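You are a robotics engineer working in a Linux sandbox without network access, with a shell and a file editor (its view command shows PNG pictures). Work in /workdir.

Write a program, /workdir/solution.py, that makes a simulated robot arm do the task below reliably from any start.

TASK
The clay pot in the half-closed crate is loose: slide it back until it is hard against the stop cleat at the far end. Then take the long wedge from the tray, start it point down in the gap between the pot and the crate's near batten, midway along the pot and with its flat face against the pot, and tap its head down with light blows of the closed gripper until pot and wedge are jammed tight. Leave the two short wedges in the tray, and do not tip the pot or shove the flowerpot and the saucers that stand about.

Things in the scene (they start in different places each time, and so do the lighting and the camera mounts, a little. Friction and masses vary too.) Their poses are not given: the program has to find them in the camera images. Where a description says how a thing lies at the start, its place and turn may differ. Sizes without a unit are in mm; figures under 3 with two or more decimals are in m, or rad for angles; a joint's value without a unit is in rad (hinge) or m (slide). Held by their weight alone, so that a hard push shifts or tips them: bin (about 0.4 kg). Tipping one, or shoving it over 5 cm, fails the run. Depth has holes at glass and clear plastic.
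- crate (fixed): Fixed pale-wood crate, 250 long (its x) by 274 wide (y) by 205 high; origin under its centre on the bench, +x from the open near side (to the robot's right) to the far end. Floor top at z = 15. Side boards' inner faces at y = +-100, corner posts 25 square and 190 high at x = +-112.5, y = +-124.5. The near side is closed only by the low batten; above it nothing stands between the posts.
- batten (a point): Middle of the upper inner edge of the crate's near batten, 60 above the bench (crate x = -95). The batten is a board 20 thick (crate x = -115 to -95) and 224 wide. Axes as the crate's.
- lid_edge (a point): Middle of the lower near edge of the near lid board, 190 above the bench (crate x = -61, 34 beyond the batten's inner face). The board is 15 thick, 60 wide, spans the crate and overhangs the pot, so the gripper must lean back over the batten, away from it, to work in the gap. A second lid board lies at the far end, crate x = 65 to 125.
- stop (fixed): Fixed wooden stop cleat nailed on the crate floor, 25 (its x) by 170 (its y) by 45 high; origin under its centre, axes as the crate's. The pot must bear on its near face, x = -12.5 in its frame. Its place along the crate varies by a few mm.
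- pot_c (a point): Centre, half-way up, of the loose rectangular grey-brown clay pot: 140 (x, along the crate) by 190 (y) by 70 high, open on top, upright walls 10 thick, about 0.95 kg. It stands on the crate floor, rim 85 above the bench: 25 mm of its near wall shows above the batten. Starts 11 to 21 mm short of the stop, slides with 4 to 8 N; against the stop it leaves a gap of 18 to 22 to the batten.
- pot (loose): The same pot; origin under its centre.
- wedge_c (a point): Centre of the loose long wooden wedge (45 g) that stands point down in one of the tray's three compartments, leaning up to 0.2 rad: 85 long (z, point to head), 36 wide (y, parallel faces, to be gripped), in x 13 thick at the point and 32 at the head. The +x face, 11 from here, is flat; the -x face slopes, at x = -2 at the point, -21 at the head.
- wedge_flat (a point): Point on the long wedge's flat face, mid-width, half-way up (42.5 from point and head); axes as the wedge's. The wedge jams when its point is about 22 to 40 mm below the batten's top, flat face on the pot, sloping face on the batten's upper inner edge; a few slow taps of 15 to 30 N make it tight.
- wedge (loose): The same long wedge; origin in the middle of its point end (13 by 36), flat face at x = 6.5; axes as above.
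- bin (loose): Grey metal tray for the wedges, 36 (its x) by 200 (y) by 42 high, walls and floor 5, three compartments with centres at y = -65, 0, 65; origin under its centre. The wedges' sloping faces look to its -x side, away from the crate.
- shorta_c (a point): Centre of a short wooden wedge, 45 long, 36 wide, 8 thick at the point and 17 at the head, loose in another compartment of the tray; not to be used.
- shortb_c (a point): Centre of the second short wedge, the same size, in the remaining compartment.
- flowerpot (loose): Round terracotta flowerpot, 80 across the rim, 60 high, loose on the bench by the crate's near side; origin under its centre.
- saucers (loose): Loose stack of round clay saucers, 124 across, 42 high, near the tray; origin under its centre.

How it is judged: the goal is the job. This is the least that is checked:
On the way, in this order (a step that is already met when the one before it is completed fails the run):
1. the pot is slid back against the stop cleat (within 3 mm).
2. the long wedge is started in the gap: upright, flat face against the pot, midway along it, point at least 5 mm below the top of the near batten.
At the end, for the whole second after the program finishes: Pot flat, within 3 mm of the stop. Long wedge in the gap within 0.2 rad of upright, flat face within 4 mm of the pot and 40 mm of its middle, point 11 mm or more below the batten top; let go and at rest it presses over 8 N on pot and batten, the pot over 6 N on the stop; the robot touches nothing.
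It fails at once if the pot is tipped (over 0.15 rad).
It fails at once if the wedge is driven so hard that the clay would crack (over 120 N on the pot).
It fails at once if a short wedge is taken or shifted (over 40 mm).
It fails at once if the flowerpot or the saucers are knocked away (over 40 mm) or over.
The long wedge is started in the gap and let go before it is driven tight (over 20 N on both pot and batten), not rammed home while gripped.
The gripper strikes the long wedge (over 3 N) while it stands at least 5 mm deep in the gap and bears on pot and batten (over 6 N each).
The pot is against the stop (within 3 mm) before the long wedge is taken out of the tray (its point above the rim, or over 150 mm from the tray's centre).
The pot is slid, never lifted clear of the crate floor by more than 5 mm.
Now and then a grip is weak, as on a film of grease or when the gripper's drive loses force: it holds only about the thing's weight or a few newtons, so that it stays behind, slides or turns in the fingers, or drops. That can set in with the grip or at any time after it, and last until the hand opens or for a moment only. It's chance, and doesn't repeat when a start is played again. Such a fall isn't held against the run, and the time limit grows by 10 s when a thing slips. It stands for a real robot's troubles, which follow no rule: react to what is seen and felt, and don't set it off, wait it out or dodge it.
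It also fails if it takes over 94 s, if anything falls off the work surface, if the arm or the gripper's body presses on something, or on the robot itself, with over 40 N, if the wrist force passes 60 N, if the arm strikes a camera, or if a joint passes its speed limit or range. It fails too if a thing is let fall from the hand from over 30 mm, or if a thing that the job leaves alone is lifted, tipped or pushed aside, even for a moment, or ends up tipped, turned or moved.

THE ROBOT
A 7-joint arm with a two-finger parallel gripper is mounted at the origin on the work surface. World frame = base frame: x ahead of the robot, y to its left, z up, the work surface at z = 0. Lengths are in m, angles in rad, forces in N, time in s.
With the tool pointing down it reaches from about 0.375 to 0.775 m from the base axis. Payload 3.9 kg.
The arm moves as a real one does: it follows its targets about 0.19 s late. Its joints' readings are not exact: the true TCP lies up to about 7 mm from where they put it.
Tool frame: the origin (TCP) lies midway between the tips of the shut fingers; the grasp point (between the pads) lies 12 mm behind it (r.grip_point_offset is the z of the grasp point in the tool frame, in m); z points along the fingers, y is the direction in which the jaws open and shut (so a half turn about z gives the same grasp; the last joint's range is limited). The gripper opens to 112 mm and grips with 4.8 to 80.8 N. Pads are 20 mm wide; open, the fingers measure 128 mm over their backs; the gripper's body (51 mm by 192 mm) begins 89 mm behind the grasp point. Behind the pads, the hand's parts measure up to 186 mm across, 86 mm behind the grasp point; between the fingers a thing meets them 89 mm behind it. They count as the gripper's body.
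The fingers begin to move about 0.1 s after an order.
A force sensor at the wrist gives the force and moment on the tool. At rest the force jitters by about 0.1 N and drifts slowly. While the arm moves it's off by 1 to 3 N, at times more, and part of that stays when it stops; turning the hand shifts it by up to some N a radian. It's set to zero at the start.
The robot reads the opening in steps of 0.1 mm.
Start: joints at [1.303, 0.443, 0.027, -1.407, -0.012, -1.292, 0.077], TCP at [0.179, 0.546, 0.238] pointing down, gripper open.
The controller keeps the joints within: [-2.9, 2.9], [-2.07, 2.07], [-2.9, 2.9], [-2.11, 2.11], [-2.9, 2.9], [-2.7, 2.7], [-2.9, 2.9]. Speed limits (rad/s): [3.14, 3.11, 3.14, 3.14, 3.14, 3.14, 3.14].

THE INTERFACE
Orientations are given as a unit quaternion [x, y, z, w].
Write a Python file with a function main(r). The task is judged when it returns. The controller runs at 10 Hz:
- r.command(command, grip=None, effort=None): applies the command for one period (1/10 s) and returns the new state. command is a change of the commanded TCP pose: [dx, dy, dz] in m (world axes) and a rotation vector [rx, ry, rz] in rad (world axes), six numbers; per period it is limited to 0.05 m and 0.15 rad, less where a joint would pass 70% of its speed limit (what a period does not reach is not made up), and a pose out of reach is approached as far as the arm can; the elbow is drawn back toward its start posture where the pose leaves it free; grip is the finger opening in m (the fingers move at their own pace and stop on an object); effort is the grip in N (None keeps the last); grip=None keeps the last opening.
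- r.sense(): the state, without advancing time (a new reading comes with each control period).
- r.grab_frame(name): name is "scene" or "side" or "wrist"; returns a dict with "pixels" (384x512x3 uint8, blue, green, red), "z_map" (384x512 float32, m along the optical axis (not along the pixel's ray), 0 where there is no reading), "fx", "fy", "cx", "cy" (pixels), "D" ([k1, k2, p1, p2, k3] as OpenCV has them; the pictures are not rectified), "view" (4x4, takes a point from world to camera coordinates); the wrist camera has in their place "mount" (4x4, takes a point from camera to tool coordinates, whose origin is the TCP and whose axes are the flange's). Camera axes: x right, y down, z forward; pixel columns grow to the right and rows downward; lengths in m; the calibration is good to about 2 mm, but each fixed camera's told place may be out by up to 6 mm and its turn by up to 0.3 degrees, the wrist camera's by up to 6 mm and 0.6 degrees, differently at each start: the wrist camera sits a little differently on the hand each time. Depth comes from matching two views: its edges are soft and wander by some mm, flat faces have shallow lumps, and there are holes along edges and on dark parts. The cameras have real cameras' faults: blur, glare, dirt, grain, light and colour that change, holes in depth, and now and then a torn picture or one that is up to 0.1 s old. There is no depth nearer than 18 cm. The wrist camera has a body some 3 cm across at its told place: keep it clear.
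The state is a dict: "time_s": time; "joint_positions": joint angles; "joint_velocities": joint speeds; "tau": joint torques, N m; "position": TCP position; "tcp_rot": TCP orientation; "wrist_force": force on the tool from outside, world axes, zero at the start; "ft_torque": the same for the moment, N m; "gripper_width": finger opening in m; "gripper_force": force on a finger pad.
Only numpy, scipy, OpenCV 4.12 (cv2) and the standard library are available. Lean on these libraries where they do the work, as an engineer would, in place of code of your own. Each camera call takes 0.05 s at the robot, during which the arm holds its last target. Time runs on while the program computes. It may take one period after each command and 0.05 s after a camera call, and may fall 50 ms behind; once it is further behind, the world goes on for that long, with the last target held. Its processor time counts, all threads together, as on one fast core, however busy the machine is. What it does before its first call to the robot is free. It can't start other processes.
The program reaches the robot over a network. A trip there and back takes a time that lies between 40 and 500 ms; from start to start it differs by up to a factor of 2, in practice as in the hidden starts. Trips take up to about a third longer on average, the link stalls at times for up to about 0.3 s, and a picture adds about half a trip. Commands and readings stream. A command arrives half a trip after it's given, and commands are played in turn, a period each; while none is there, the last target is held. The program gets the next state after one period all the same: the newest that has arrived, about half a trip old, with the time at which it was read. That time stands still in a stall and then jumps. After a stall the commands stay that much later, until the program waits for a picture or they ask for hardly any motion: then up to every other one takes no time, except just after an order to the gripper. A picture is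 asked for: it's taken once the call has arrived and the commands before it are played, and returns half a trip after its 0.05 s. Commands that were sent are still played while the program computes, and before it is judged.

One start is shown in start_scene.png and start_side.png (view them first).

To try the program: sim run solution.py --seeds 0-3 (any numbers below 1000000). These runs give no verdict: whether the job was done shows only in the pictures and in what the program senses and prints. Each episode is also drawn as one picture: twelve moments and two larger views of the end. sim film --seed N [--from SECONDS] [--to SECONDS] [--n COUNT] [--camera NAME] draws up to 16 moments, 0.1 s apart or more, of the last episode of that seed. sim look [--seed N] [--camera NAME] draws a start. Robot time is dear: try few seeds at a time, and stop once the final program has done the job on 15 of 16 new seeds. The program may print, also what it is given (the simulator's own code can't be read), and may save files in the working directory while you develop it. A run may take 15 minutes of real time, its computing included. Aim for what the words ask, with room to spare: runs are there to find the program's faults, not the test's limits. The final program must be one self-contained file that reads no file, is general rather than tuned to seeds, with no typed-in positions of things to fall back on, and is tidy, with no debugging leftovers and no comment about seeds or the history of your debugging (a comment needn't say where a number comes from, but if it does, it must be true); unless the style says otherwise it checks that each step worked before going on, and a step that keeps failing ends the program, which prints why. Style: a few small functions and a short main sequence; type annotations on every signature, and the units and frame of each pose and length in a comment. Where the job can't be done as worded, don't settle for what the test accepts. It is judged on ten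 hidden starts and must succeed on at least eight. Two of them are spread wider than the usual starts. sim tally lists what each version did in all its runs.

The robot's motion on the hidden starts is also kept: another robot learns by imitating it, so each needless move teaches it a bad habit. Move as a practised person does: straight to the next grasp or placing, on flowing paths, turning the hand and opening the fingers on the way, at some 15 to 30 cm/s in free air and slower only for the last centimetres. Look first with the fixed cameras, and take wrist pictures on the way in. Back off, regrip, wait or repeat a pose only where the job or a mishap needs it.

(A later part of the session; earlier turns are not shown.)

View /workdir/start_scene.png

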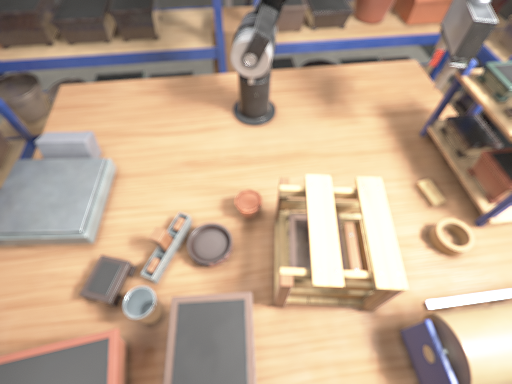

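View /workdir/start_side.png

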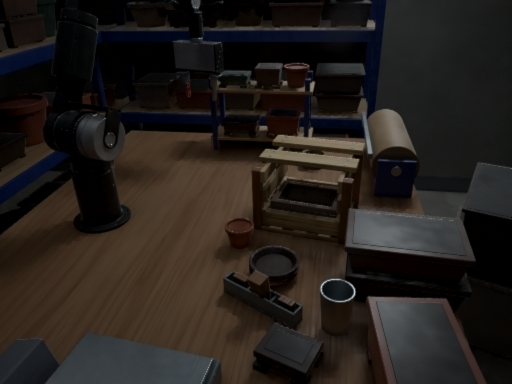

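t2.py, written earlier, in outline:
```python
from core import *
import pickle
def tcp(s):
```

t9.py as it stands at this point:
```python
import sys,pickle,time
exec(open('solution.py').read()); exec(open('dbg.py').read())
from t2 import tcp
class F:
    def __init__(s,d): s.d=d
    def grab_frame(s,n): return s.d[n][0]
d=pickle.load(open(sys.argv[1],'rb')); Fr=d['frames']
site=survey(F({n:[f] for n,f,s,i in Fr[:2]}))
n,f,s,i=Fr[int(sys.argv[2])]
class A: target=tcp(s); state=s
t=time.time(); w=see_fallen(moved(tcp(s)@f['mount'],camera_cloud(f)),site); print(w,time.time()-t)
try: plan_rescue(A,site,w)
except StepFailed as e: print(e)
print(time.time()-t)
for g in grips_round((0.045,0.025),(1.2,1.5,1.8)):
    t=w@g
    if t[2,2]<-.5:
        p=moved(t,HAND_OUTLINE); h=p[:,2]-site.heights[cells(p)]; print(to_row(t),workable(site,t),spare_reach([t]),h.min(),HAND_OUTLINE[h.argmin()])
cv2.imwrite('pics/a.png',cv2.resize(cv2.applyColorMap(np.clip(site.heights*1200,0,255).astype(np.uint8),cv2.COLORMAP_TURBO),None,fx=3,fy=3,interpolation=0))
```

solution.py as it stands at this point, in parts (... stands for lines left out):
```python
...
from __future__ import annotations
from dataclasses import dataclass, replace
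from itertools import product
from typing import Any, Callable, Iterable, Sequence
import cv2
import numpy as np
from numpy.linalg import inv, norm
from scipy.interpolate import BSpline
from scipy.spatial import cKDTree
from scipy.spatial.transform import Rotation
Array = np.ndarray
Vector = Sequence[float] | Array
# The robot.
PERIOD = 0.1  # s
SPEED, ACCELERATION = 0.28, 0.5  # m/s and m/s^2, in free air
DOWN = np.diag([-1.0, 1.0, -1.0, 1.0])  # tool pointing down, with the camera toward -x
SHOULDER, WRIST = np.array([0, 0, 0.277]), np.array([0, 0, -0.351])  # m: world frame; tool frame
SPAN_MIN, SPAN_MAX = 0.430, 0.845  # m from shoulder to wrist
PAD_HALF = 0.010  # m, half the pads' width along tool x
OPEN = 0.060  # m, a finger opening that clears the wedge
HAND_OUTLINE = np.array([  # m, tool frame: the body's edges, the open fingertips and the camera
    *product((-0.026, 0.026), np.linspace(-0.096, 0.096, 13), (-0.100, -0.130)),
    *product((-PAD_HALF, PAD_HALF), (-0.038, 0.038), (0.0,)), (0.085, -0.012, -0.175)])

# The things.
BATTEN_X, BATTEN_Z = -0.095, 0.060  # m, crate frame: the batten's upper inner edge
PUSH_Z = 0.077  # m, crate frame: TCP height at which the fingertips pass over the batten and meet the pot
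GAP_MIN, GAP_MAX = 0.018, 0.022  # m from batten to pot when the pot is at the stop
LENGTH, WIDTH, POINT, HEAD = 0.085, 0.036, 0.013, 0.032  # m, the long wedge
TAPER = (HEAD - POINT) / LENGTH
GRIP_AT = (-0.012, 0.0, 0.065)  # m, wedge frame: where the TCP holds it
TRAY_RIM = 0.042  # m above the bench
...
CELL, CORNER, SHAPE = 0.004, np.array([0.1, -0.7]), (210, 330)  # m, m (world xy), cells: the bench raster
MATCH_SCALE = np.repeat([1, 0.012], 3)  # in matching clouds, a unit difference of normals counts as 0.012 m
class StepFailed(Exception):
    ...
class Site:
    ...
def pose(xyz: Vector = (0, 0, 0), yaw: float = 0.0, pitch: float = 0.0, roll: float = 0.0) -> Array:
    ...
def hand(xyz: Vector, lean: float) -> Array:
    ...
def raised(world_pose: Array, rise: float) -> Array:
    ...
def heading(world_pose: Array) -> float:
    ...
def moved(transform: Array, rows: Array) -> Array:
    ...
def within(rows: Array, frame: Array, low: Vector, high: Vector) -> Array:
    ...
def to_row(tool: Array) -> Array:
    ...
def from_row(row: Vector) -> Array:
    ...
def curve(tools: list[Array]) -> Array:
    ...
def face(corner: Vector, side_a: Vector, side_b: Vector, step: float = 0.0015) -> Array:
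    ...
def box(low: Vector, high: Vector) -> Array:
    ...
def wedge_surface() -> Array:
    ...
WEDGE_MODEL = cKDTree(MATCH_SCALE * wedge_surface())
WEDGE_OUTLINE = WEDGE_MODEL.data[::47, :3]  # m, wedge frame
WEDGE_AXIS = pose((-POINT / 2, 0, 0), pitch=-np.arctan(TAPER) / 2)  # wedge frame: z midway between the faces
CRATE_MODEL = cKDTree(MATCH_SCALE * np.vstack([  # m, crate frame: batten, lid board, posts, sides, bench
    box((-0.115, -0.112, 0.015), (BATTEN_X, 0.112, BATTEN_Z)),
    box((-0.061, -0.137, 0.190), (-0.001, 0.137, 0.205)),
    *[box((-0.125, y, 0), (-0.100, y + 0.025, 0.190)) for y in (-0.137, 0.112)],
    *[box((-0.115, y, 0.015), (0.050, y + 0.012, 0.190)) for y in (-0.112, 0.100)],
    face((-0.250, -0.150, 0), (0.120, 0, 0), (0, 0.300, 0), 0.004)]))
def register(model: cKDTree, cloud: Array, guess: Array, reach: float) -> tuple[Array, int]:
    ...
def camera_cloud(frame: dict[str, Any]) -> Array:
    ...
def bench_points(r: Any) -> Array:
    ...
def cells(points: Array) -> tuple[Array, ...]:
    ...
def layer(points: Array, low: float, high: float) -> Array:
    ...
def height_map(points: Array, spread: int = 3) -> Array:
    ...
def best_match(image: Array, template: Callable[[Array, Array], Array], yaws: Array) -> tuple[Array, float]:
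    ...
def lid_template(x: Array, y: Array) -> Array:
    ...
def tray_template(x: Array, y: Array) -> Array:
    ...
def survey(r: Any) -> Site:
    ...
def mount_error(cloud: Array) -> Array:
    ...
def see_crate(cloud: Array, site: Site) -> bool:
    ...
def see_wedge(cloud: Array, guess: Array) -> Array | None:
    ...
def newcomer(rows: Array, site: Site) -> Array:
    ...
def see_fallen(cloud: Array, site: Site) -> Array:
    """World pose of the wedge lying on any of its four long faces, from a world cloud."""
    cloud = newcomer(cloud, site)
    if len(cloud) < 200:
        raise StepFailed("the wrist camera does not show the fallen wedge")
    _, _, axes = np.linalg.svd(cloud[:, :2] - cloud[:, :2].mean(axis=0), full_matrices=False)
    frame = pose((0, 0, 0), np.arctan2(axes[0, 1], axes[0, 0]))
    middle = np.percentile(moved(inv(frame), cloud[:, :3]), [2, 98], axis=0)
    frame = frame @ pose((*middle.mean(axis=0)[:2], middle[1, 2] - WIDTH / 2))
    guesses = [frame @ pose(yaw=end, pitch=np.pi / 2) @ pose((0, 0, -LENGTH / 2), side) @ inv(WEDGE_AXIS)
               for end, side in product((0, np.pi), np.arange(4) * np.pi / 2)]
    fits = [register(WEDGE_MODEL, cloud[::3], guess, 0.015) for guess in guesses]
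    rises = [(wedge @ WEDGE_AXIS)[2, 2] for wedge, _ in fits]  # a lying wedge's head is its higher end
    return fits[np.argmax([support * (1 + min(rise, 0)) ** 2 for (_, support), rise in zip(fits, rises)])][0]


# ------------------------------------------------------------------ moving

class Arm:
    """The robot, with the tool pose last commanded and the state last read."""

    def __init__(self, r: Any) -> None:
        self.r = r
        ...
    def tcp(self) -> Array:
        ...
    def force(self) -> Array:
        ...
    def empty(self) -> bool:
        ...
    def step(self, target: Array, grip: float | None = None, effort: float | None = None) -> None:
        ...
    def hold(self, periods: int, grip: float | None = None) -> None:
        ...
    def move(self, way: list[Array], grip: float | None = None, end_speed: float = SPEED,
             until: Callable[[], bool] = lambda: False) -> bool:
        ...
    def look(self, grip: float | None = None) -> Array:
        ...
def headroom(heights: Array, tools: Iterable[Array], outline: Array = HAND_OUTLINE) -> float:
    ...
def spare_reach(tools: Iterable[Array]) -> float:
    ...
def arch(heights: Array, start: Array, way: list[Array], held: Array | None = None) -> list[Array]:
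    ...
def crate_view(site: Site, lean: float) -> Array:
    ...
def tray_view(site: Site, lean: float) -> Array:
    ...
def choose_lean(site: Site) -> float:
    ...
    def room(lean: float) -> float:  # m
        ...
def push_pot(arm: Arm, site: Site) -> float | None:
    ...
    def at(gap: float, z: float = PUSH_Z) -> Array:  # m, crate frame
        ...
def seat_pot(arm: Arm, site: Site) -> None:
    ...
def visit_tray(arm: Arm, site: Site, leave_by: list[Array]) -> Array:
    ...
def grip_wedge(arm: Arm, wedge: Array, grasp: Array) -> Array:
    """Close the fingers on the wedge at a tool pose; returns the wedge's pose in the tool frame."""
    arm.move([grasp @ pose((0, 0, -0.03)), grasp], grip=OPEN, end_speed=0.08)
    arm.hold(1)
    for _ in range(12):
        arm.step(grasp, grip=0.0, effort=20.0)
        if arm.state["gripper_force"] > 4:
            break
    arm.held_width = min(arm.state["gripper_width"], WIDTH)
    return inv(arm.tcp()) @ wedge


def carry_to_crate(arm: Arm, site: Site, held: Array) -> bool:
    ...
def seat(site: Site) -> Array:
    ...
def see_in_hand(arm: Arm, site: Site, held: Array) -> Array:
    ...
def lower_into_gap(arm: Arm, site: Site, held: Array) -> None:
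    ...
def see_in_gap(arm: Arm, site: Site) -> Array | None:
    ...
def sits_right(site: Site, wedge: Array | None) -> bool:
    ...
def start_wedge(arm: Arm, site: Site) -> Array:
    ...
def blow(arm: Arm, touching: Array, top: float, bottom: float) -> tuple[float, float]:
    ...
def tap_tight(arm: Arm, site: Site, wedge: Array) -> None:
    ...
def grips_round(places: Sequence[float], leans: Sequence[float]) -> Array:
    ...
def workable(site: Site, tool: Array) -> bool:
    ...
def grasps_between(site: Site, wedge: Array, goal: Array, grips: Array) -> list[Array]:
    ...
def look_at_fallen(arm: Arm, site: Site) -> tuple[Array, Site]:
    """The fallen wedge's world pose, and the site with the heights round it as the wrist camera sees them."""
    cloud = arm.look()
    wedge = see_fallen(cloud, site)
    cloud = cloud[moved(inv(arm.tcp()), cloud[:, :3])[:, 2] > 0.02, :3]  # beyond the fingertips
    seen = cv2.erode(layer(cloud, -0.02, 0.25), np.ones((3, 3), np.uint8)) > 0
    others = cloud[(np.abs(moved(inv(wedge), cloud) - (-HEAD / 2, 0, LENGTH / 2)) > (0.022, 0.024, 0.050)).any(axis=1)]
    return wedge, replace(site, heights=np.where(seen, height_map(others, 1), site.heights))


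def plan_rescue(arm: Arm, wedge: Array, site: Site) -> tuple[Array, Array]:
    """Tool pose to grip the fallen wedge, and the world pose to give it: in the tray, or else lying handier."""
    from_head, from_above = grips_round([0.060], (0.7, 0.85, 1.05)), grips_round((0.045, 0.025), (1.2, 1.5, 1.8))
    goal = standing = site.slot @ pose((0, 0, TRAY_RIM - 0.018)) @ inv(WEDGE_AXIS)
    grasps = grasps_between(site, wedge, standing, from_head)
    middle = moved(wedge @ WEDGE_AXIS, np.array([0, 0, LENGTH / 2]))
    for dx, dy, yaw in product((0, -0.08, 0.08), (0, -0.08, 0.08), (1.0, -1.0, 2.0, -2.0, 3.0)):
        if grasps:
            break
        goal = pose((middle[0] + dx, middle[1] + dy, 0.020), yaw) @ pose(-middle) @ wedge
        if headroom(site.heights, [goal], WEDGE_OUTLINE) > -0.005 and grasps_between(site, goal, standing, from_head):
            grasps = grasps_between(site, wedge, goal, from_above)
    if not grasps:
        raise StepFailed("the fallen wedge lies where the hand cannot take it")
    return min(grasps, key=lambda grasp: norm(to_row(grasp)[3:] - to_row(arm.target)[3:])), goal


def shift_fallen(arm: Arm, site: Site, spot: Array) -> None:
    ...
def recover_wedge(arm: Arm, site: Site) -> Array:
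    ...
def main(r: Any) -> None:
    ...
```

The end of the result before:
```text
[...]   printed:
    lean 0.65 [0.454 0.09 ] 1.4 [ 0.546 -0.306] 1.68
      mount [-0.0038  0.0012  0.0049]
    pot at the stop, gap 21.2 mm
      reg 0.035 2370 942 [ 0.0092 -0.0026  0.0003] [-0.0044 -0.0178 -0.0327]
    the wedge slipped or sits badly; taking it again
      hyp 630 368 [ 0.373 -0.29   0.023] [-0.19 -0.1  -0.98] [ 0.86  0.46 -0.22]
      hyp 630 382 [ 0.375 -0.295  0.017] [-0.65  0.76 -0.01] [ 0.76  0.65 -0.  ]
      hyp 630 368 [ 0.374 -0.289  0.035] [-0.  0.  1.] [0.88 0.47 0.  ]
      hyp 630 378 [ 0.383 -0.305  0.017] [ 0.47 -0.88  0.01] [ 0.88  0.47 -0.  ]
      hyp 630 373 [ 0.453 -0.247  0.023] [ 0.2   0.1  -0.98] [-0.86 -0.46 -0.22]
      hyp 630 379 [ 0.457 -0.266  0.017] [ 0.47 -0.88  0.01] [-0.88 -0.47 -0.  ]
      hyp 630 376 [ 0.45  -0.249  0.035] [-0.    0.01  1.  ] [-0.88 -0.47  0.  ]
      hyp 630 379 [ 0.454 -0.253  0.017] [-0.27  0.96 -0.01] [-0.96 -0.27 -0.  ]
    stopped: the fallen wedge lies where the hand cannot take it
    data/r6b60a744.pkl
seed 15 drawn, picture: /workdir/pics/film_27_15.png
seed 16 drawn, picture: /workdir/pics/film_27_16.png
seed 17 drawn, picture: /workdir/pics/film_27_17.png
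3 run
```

```bash
cd /workdir; python3 - <<'E'
s=open('solution.py').read()
a=s.index("    _, _, axes = np.linalg.svd"); b=s.index("# ------------------------------------------------------------------ moving")
s=s[:a]+'''    along = np.linalg.svd(cloud[:, :2] - cloud[:, :2].mean(axis=0), full_matrices=False)[2][0]
    frame = pose(yaw=np.arctan2(along[1], along[0]))
    local = moved(inv(frame), cloud[:, :3])
    low, high = np.percentile(local, [2, 98], axis=0)
    bulk = np.sum((local[:, 0] - (low + high)[0] / 2) * local[:, 2])  # lies toward the head
    frame = frame @ pose((*(low + high)[:2] / 2, high[2] - WIDTH / 2), pitch=np.copysign(np.pi / 2, bulk))
    fits = [register(WEDGE_MODEL, cloud[::2], frame @ pose((0, 0, -LENGTH / 2), side) @ inv(WEDGE_AXIS), 0.015)
            for side in np.arange(4) * np.pi / 2]
    sag = [min((wedge @ WEDGE_AXIS)[2, 2], 0) for wedge, _ in fits]  # a lying wedge's axis does not dip to the head
    return fits[np.argmax([support * (1 + 2 * dip) for (_, support), dip in zip(fits, sag)])][0]


'''+s[b:]
open('solution.py','w').write(s)
E
cat > t9.py <<'E'
import sys,pickle,time
exec(open('solution.py').read()); exec(open('dbg.py').read())
from t2 import tcp
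class F:
    def __init__(s,d): s.d=d
    def grab_frame(s,n): return s.d[n][0]
d=pickle.load(open(sys.argv[1],'rb')); Fr=d['frames']
site=survey(F({n:[f] for n,f,s,i in Fr[:2]}))
n,f,s,i=Fr[int(sys.argv[2])]
class A:
    target=tcp(s); state=s; tcp=lambda: tcp(s); look=lambda: moved(tcp(s)@f['mount'],camera_cloud(f))
w,site=look_at_fallen(A,site)
t=time.process_time()
try: plan_rescue(A,w,site)
except StepFailed as e: print(e)
print(time.process_time()-t)
standing = site.slot @ pose((0, 0, TRAY_RIM - 0.018)) @ inv(WEDGE_AXIS)
def why(t):
    p=moved(t,HAND_OUTLINE); h=p[:,2]-site.heights[cells(p)]; b=np.arctan2(t[1,3],t[0,3])
    return '%s q7 %.1f out %.2f reach %.3f head %.3f %s'%(workable(site,t),to_row(t)[3]-b-np.pi,t[:2,2]@(np.cos(b),np.sin(b)),spare_reach([t]),h.min(),HAND_OUTLINE[h.argmin()])
if len(sys.argv)>3:
  for g in grips_round([0.060], (0.7, 0.85, 1.05)):
    if (w@g)[2,2]<-.5: print(why(w@g),'|',why(standing@g))
  for g in grips_round((0.045,),(1.2,1.5,1.8)):
    if (w@g)[2,2]<-.5: print(why(w@g))
E
for f in r579944c2 r9a90e558 r6b60a744; do python3 t9.py data/$f.pkl -1 v; done; python3 - <<'E'
import pickle,cv2,numpy as np
cv2.imwrite('pics/a.png',np.hstack([pickle.load(open(f'data/{f}.pkl','rb'))['frames'][-1][1]['pixels'] for f in('r9a90e558','r6b60a744')]))
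E
```

View /workdir/pics/a.png

```text
  hyp 1638 1040 [ 0.527 -0.051  0.   ] [-0.   -0.01 -1.  ] [-0.8  0.6 -0. ]
  hyp 1638 812 [ 0.512 -0.062 -0.004] [-0.6  -0.8   0.01] [-0.78  0.59  0.22]
  hyp 1638 1045 [ 0.526 -0.05   0.013] [ 0.18 -0.13  0.98] [-0.78  0.59  0.22]
  hyp 1638 827 [ 0.522 -0.053 -0.005] [ 0.75  0.65 -0.06] [-0.63  0.75  0.21]
the fallen wedge lies where the hand cannot take it
0.1102124550000001
False q7 -0.6 out 0.56 reach -0.117 head -0.139 [-0.026 -0.096 -0.1  ] | True q7 1.7 out 0.08 reach 0.194 head 0.024 [0.01  0.038 0.   ]
False q7 2.5 out 0.56 reach -0.117 head -0.139 [ 0.026  0.096 -0.1  ] | True q7 -1.4 out 0.08 reach 0.194 head 0.024 [-0.01  -0.038  0.   ]
False q7 -0.6 out 0.47 reach -0.095 head -0.126 [-0.026 -0.096 -0.1  ] | True q7 1.7 out 0.10 reach 0.201 head 0.023 [0.01  0.038 0.   ]
False q7 2.5 out 0.47 reach -0.095 head -0.126 [ 0.026  0.096 -0.1  ] | True q7 -1.4 out 0.10 reach 0.201 head 0.023 [-0.01  -0.038  0.   ]
False q7 -0.6 out 0.33 reach -0.054 head -0.112 [-0.026 -0.096 -0.1  ] | True q7 1.7 out 0.11 reach 0.202 head 0.025 [0.01  0.038 0.   ]
False q7 2.5 out 0.33 reach -0.054 head -0.112 [ 0.026  0.096 -0.1  ] | True q7 -1.4 out 0.11 reach 0.202 head 0.025 [-0.01  -0.038  0.   ]
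False q7 -0.6 out 0.21 reach -0.006 head -0.099 [-0.026 -0.096 -0.1  ]
False q7 2.5 out 0.21 reach -0.006 head -0.099 [ 0.026  0.096 -0.1  ]
False q7 -0.6 out -0.03 reach 0.078 head -0.049 [-0.01   0.038  0.   ]
False q7 2.5 out -0.03 reach 0.078 head -0.049 [ 0.01  -0.038  0.   ]
False q7 -0.6 out -0.28 reach 0.163 head -0.046 [-0.01   0.038  0.   ]
False q7 2.5 out -0.28 reach 0.163 head -0.046 [ 0.01  -0.038  0.   ]
  hyp 1203 794 [ 0.477 -0.191  0.028] [ 0.21 -0.04 -0.98] [-0.96  0.18 -0.22]
  hyp 1203 813 [ 0.469 -0.207  0.023] [-0.18 -0.98  0.01] [-0.98  0.18  0.  ]
  hyp 1203 791 [ 0.472 -0.19   0.041] [0.   0.01 1.  ] [-0.98  0.18  0.  ]
  hyp 1203 814 [ 0.473 -0.195  0.023] [ 0.39  0.92 -0.01] [-0.92  0.39 -0.  ]
the fallen wedge lies where the hand cannot take it
0.15678663900000034
False q7 0.1 out 0.76 reach -0.240 head 0.015 [-0.01  -0.038  0.   ] | True q7 0.2 out -0.63 reach 0.036 head 0.078 [ 0.01  -0.038  0.   ]
False q7 -3.0 out 0.76 reach -0.240 head 0.015 [0.01  0.038 0.   ] | False q7 -3.0 out -0.63 reach 0.036 head 0.078 [-0.01  -0.038  0.   ]
False q7 0.1 out 0.66 reach -0.206 head 0.016 [-0.01  -0.038  0.   ] | False q7 0.2 out -0.74 reach 0.001 head 0.074 [ 0.026 -0.016 -0.1  ]
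False q7 -3.0 out 0.66 reach -0.206 head 0.016 [0.01  0.038 0.   ] | False q7 -3.0 out -0.74 reach 0.001 head 0.074 [-0.026  0.016 -0.1  ]
False q7 0.1 out 0.49 reach -0.146 head 0.018 [-0.01  -0.038  0.   ] | False q7 0.2 out -0.85 reach -0.039 head 0.057 [ 0.026  0.064 -0.1  ]
False q7 -3.0 out 0.49 reach -0.146 head 0.018 [0.01  0.038 0.   ] | False q7 -3.0 out -0.85 reach -0.039 head 0.057 [-0.026 -0.064 -0.1  ]
False q7 0.1 out 0.36 reach -0.081 head -0.021 [0.01  0.038 0.   ]
False q7 -3.0 out 0.36 reach -0.081 head -0.021 [-0.01  -0.038  0.   ]
False q7 0.1 out 0.07 reach 0.022 head -0.024 [0.01  0.038 0.   ]
False q7 -3.0 out 0.07 reach 0.022 head -0.024 [-0.01  -0.038  0.   ]
False q7 0.1 out -0.22 reach 0.123 head -0.027 [0.01  0.038 0.   ]
False q7 -3.0 out -0.22 reach 0.123 head -0.027 [-0.01  -0.038  0.   ]
  hyp 977 577 [ 0.451 -0.252  0.04 ] [-0.01  0.02  1.  ] [-0.88 -0.47  0.  ]
  hyp 977 584 [ 0.456 -0.257  0.022] [-0.26  0.96 -0.02] [-0.96 -0.26 -0.  ]
  hyp 977 574 [ 0.455 -0.25   0.027] [ 0.2   0.09 -0.98] [-0.86 -0.46 -0.22]
  hyp 977 583 [ 0.458 -0.27   0.022] [ 0.47 -0.88  0.02] [-0.88 -0.47  0.  ]
the fallen wedge lies where the hand cannot take it
0.08595442099999984
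False q7 1.0 out 0.43 reach -0.020 head -0.027 [-0.01  -0.038  0.   ] | True q7 0.6 out -0.52 reach 0.021 head 0.013 [ 0.085 -0.012 -0.175]
False q7 -2.1 out 0.43 reach -0.020 head -0.027 [0.01  0.038 0.   ] | False q7 -2.5 out -0.52 reach 0.021 head 0.078 [-0.01  -0.038  0.   ]
False q7 1.0 out 0.37 reach -0.020 head -0.026 [-0.01  -0.038  0.   ] | False q7 0.6 out -0.61 reach -0.010 head -0.016 [ 0.085 -0.012 -0.175]
False q7 -2.1 out 0.37 reach -0.020 head -0.026 [0.01  0.038 0.   ] | False q7 -2.5 out -0.61 reach -0.010 head 0.076 [-0.026 -0.016 -0.1  ]
False q7 1.0 out 0.28 reach -0.009 head -0.024 [-0.01  -0.038  0.   ] | False q7 0.6 out -0.71 reach -0.047 head -0.054 [ 0.085 -0.012 -0.175]
False q7 -2.1 out 0.28 reach -0.009 head -0.024 [0.01  0.038 0.   ] | False q7 -2.5 out -0.71 reach -0.047 head 0.063 [-0.026 -0.096 -0.1  ]
False q7 1.0 out 0.22 reach 0.012 head -0.023 [-0.01  -0.038  0.   ]
False q7 -2.2 out 0.22 reach 0.012 head -0.023 [0.01  0.038 0.   ]
False q7 1.0 out 0.05 reach 0.061 head -0.020 [-0.01  -0.038  0.   ]
False q7 -2.2 out 0.05 reach 0.061 head -0.020 [0.01  0.038 0.   ]
False q7 1.0 out -0.11 reach 0.122 head -0.017 [-0.01  -0.038  0.   ]
False q7 -2.2 out -0.11 reach 0.122 head -0.017 [0.01  0.038 0.   ]
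```

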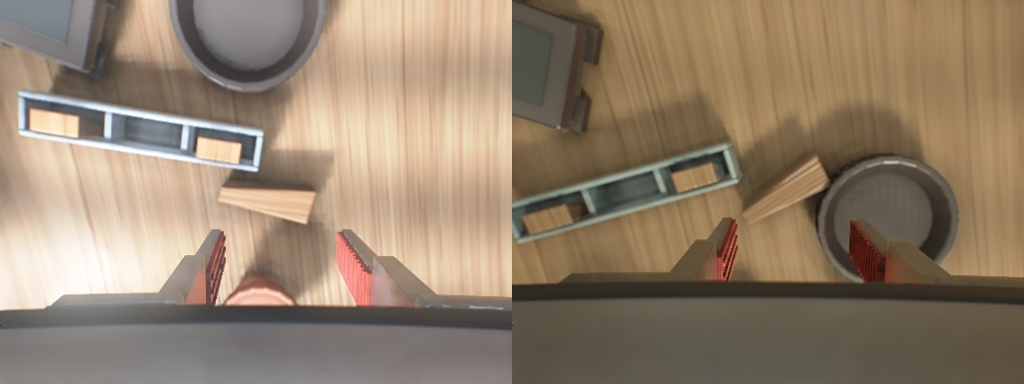

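```bash
cd /workdir; python3 - <<'E'
s=open('solution.py').read()
def rep(a,b):
    global s
    assert s.count(a)==1,a
    s=s.replace(a,b)
rep("cv2.erode(layer(cloud, -0.02, 0.25), np.ones((3, 3), np.uint8)) > 0","cv2.morphologyEx(layer(cloud, -0.02, 0.25), cv2.MORPH_CLOSE, np.ones((11, 11), np.uint8)) > 0")
rep("(-0.038, 0.038), (0.0,))","(-0.032, 0.032), (0.0,))")
rep("OPEN = 0.060  # m, a finger opening that clears the wedge","OPEN, SNUG = 0.062, 0.050  # m, finger openings: to see the wedge, and to pass round it")
rep("grasp], grip=OPEN, end_speed=0.08)","grasp], grip=SNUG, end_speed=0.08)")
rep("grips_round([0.060], (0.7, 0.85, 1.05)), grips_round((0.045, 0.025), (1.2, 1.5, 1.8))","grips_round([0.060], (0.6, 0.8, 1.0)), grips_round((0.06, 0.04, 0.02), (1.2, 1.5, 1.8))")
open('solution.py','w').write(s)
E
for f in r579944c2 r9a90e558 r6b60a744; do python3 t9.py data/$f.pkl -1 | grep -v hyp; done
```

```text
the fallen wedge lies where the hand cannot take it
0.08242537299999997
plan [ 0.4131 -0.1839  0.0228  2.8485  0.0707  0.0083] [ 0.4061 -0.2257  0.0199] [ 0.4415 -0.1759  0.02    0.8485  0.0707  0.0083] [-0.3732  0.2787  0.0251 -1.8382 -0.009  -1.0225  1.355 ]
0.035021270000000104
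plan [ 0.4203 -0.2777  0.0223  0.3793 -0.071  -0.0177] [ 0.4199 -0.315   0.0199] [ 0.4184 -0.3562  0.02    1.3793 -0.071  -0.0177] [-0.5265  0.3529  0.0081 -1.7342 -0.0033 -1.0533  1.2386]
0.06851640199999975
```

```bash
cd /workdir; sed -i 's/grips_round((0.045,),/grips_round((0.04,0.02),/' t9.py; python3 t9.py data/r579944c2.pkl -1 v | tail -12; (cat solution.py dbg.py; echo DROP=9; cat inj.py rec.py) > dev.py; sim run dev.py --seeds 16,17
```

```text
False q7 -0.6 out 0.21 reach -0.002 head -0.102 [-0.026 -0.096 -0.1  ]
False q7 2.6 out 0.21 reach -0.002 head -0.102 [ 0.026  0.096 -0.1  ]
False q7 -0.6 out -0.03 reach 0.082 head -0.050 [-0.01   0.032  0.   ]
False q7 2.6 out -0.03 reach 0.082 head -0.050 [ 0.01  -0.032  0.   ]
False q7 -0.6 out -0.28 reach 0.168 head -0.047 [-0.01   0.032  0.   ]
False q7 2.5 out -0.28 reach 0.168 head -0.047 [ 0.01  -0.032  0.   ]
True q7 -0.6 out 0.22 reach 0.013 head 0.006 [-0.01  -0.032  0.   ]
False q7 2.6 out 0.22 reach 0.013 head 0.006 [0.01  0.032 0.   ]
True q7 -0.6 out -0.03 reach 0.098 head 0.009 [ 0.01  -0.032  0.   ]
False q7 2.6 out -0.03 reach 0.098 head 0.009 [-0.01   0.032  0.   ]
True q7 -0.6 out -0.28 reach 0.185 head 0.006 [ 0.01  -0.032  0.   ]
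False q7 2.6 out -0.28 reach 0.185 head 0.006 [-0.01   0.032  0.   ]
seed 16: ran (21.15 s, 0.84 s of it while the program computed)
  peaks (forces smoothed over 0.04 s; joint_speed as a share of its limit): {'wrist_N': 12.86, 'joint_speed': 0.21}
  printed:
    lean 0.6 [0.554 0.186] 1.5 [ 0.518 -0.266] 1.28
      mount [0.0028 0.0015 0.0045]
    pot at the stop, gap 21.2 mm
      reg 0.035 2491 1040 [ 0.0078 -0.0026  0.0019] [ 0.005  -0.0233 -0.0234]
    the wedge slipped or sits badly; taking it again
      hyp 1045 654 [ 0.474 -0.193  0.023] [ 0.21 -0.05 -0.98] [-0.96  0.17 -0.22]
      hyp 1045 658 [ 0.466 -0.21   0.018] [-0.18 -0.98  0.01] [-0.98  0.18 -0.  ]
      hyp 1045 658 [ 0.47  -0.192  0.036] [-0.    0.01  1.  ] [-0.98  0.18 -0.  ]
      hyp 1045 657 [ 0.471 -0.198  0.018] [ 0.39  0.92 -0.01] [-0.92  0.39 -0.  ]
    stopped: the fallen wedge lies where the hand cannot take it
    data/r9a90e558.pkl
seed 17: ran (19.07 s, 0.68 s of it while the program computed)
  peaks (forces smoothed over 0.04 s; joint_speed as a share of its limit): {'wrist_N': 12.22, 'joint_speed': 0.42}
  printed:
    lean 0.65 [0.454 0.09 ] 1.4 [ 0.546 -0.306] 1.68
      mount [-0.0038  0.0014  0.0051]
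    pot at the stop, gap 21.1 mm
      reg 0.035 2361 985 [ 0.0093 -0.0032  0.0001] [-0.0048 -0.0142 -0.0282]
    the wedge slipped or sits badly; taking it again
      hyp 742 410 [ 0.379 -0.276  0.022] [-0.21 -0.05 -0.98] [ 0.95  0.23 -0.22]
      hyp 742 398 [ 0.388 -0.279  0.017] [-0.45  0.9  -0.  ] [ 0.9   0.45 -0.  ]
      hyp 742 410 [ 0.379 -0.275  0.035] [-0.  0.  1.] [0.97 0.23 0.  ]
      hyp 742 396 [ 0.392 -0.291  0.017] [ 0.23 -0.97  0.  ] [0.97 0.23 0.  ]
    stopped: the fallen wedge lies where the hand cannot take it
    data/r6b60a744.pkl
seed 16 drawn, picture: /workdir/pics/film_29_16.png
seed 17 drawn, picture: /workdir/pics/film_29_17.png
2 run
```

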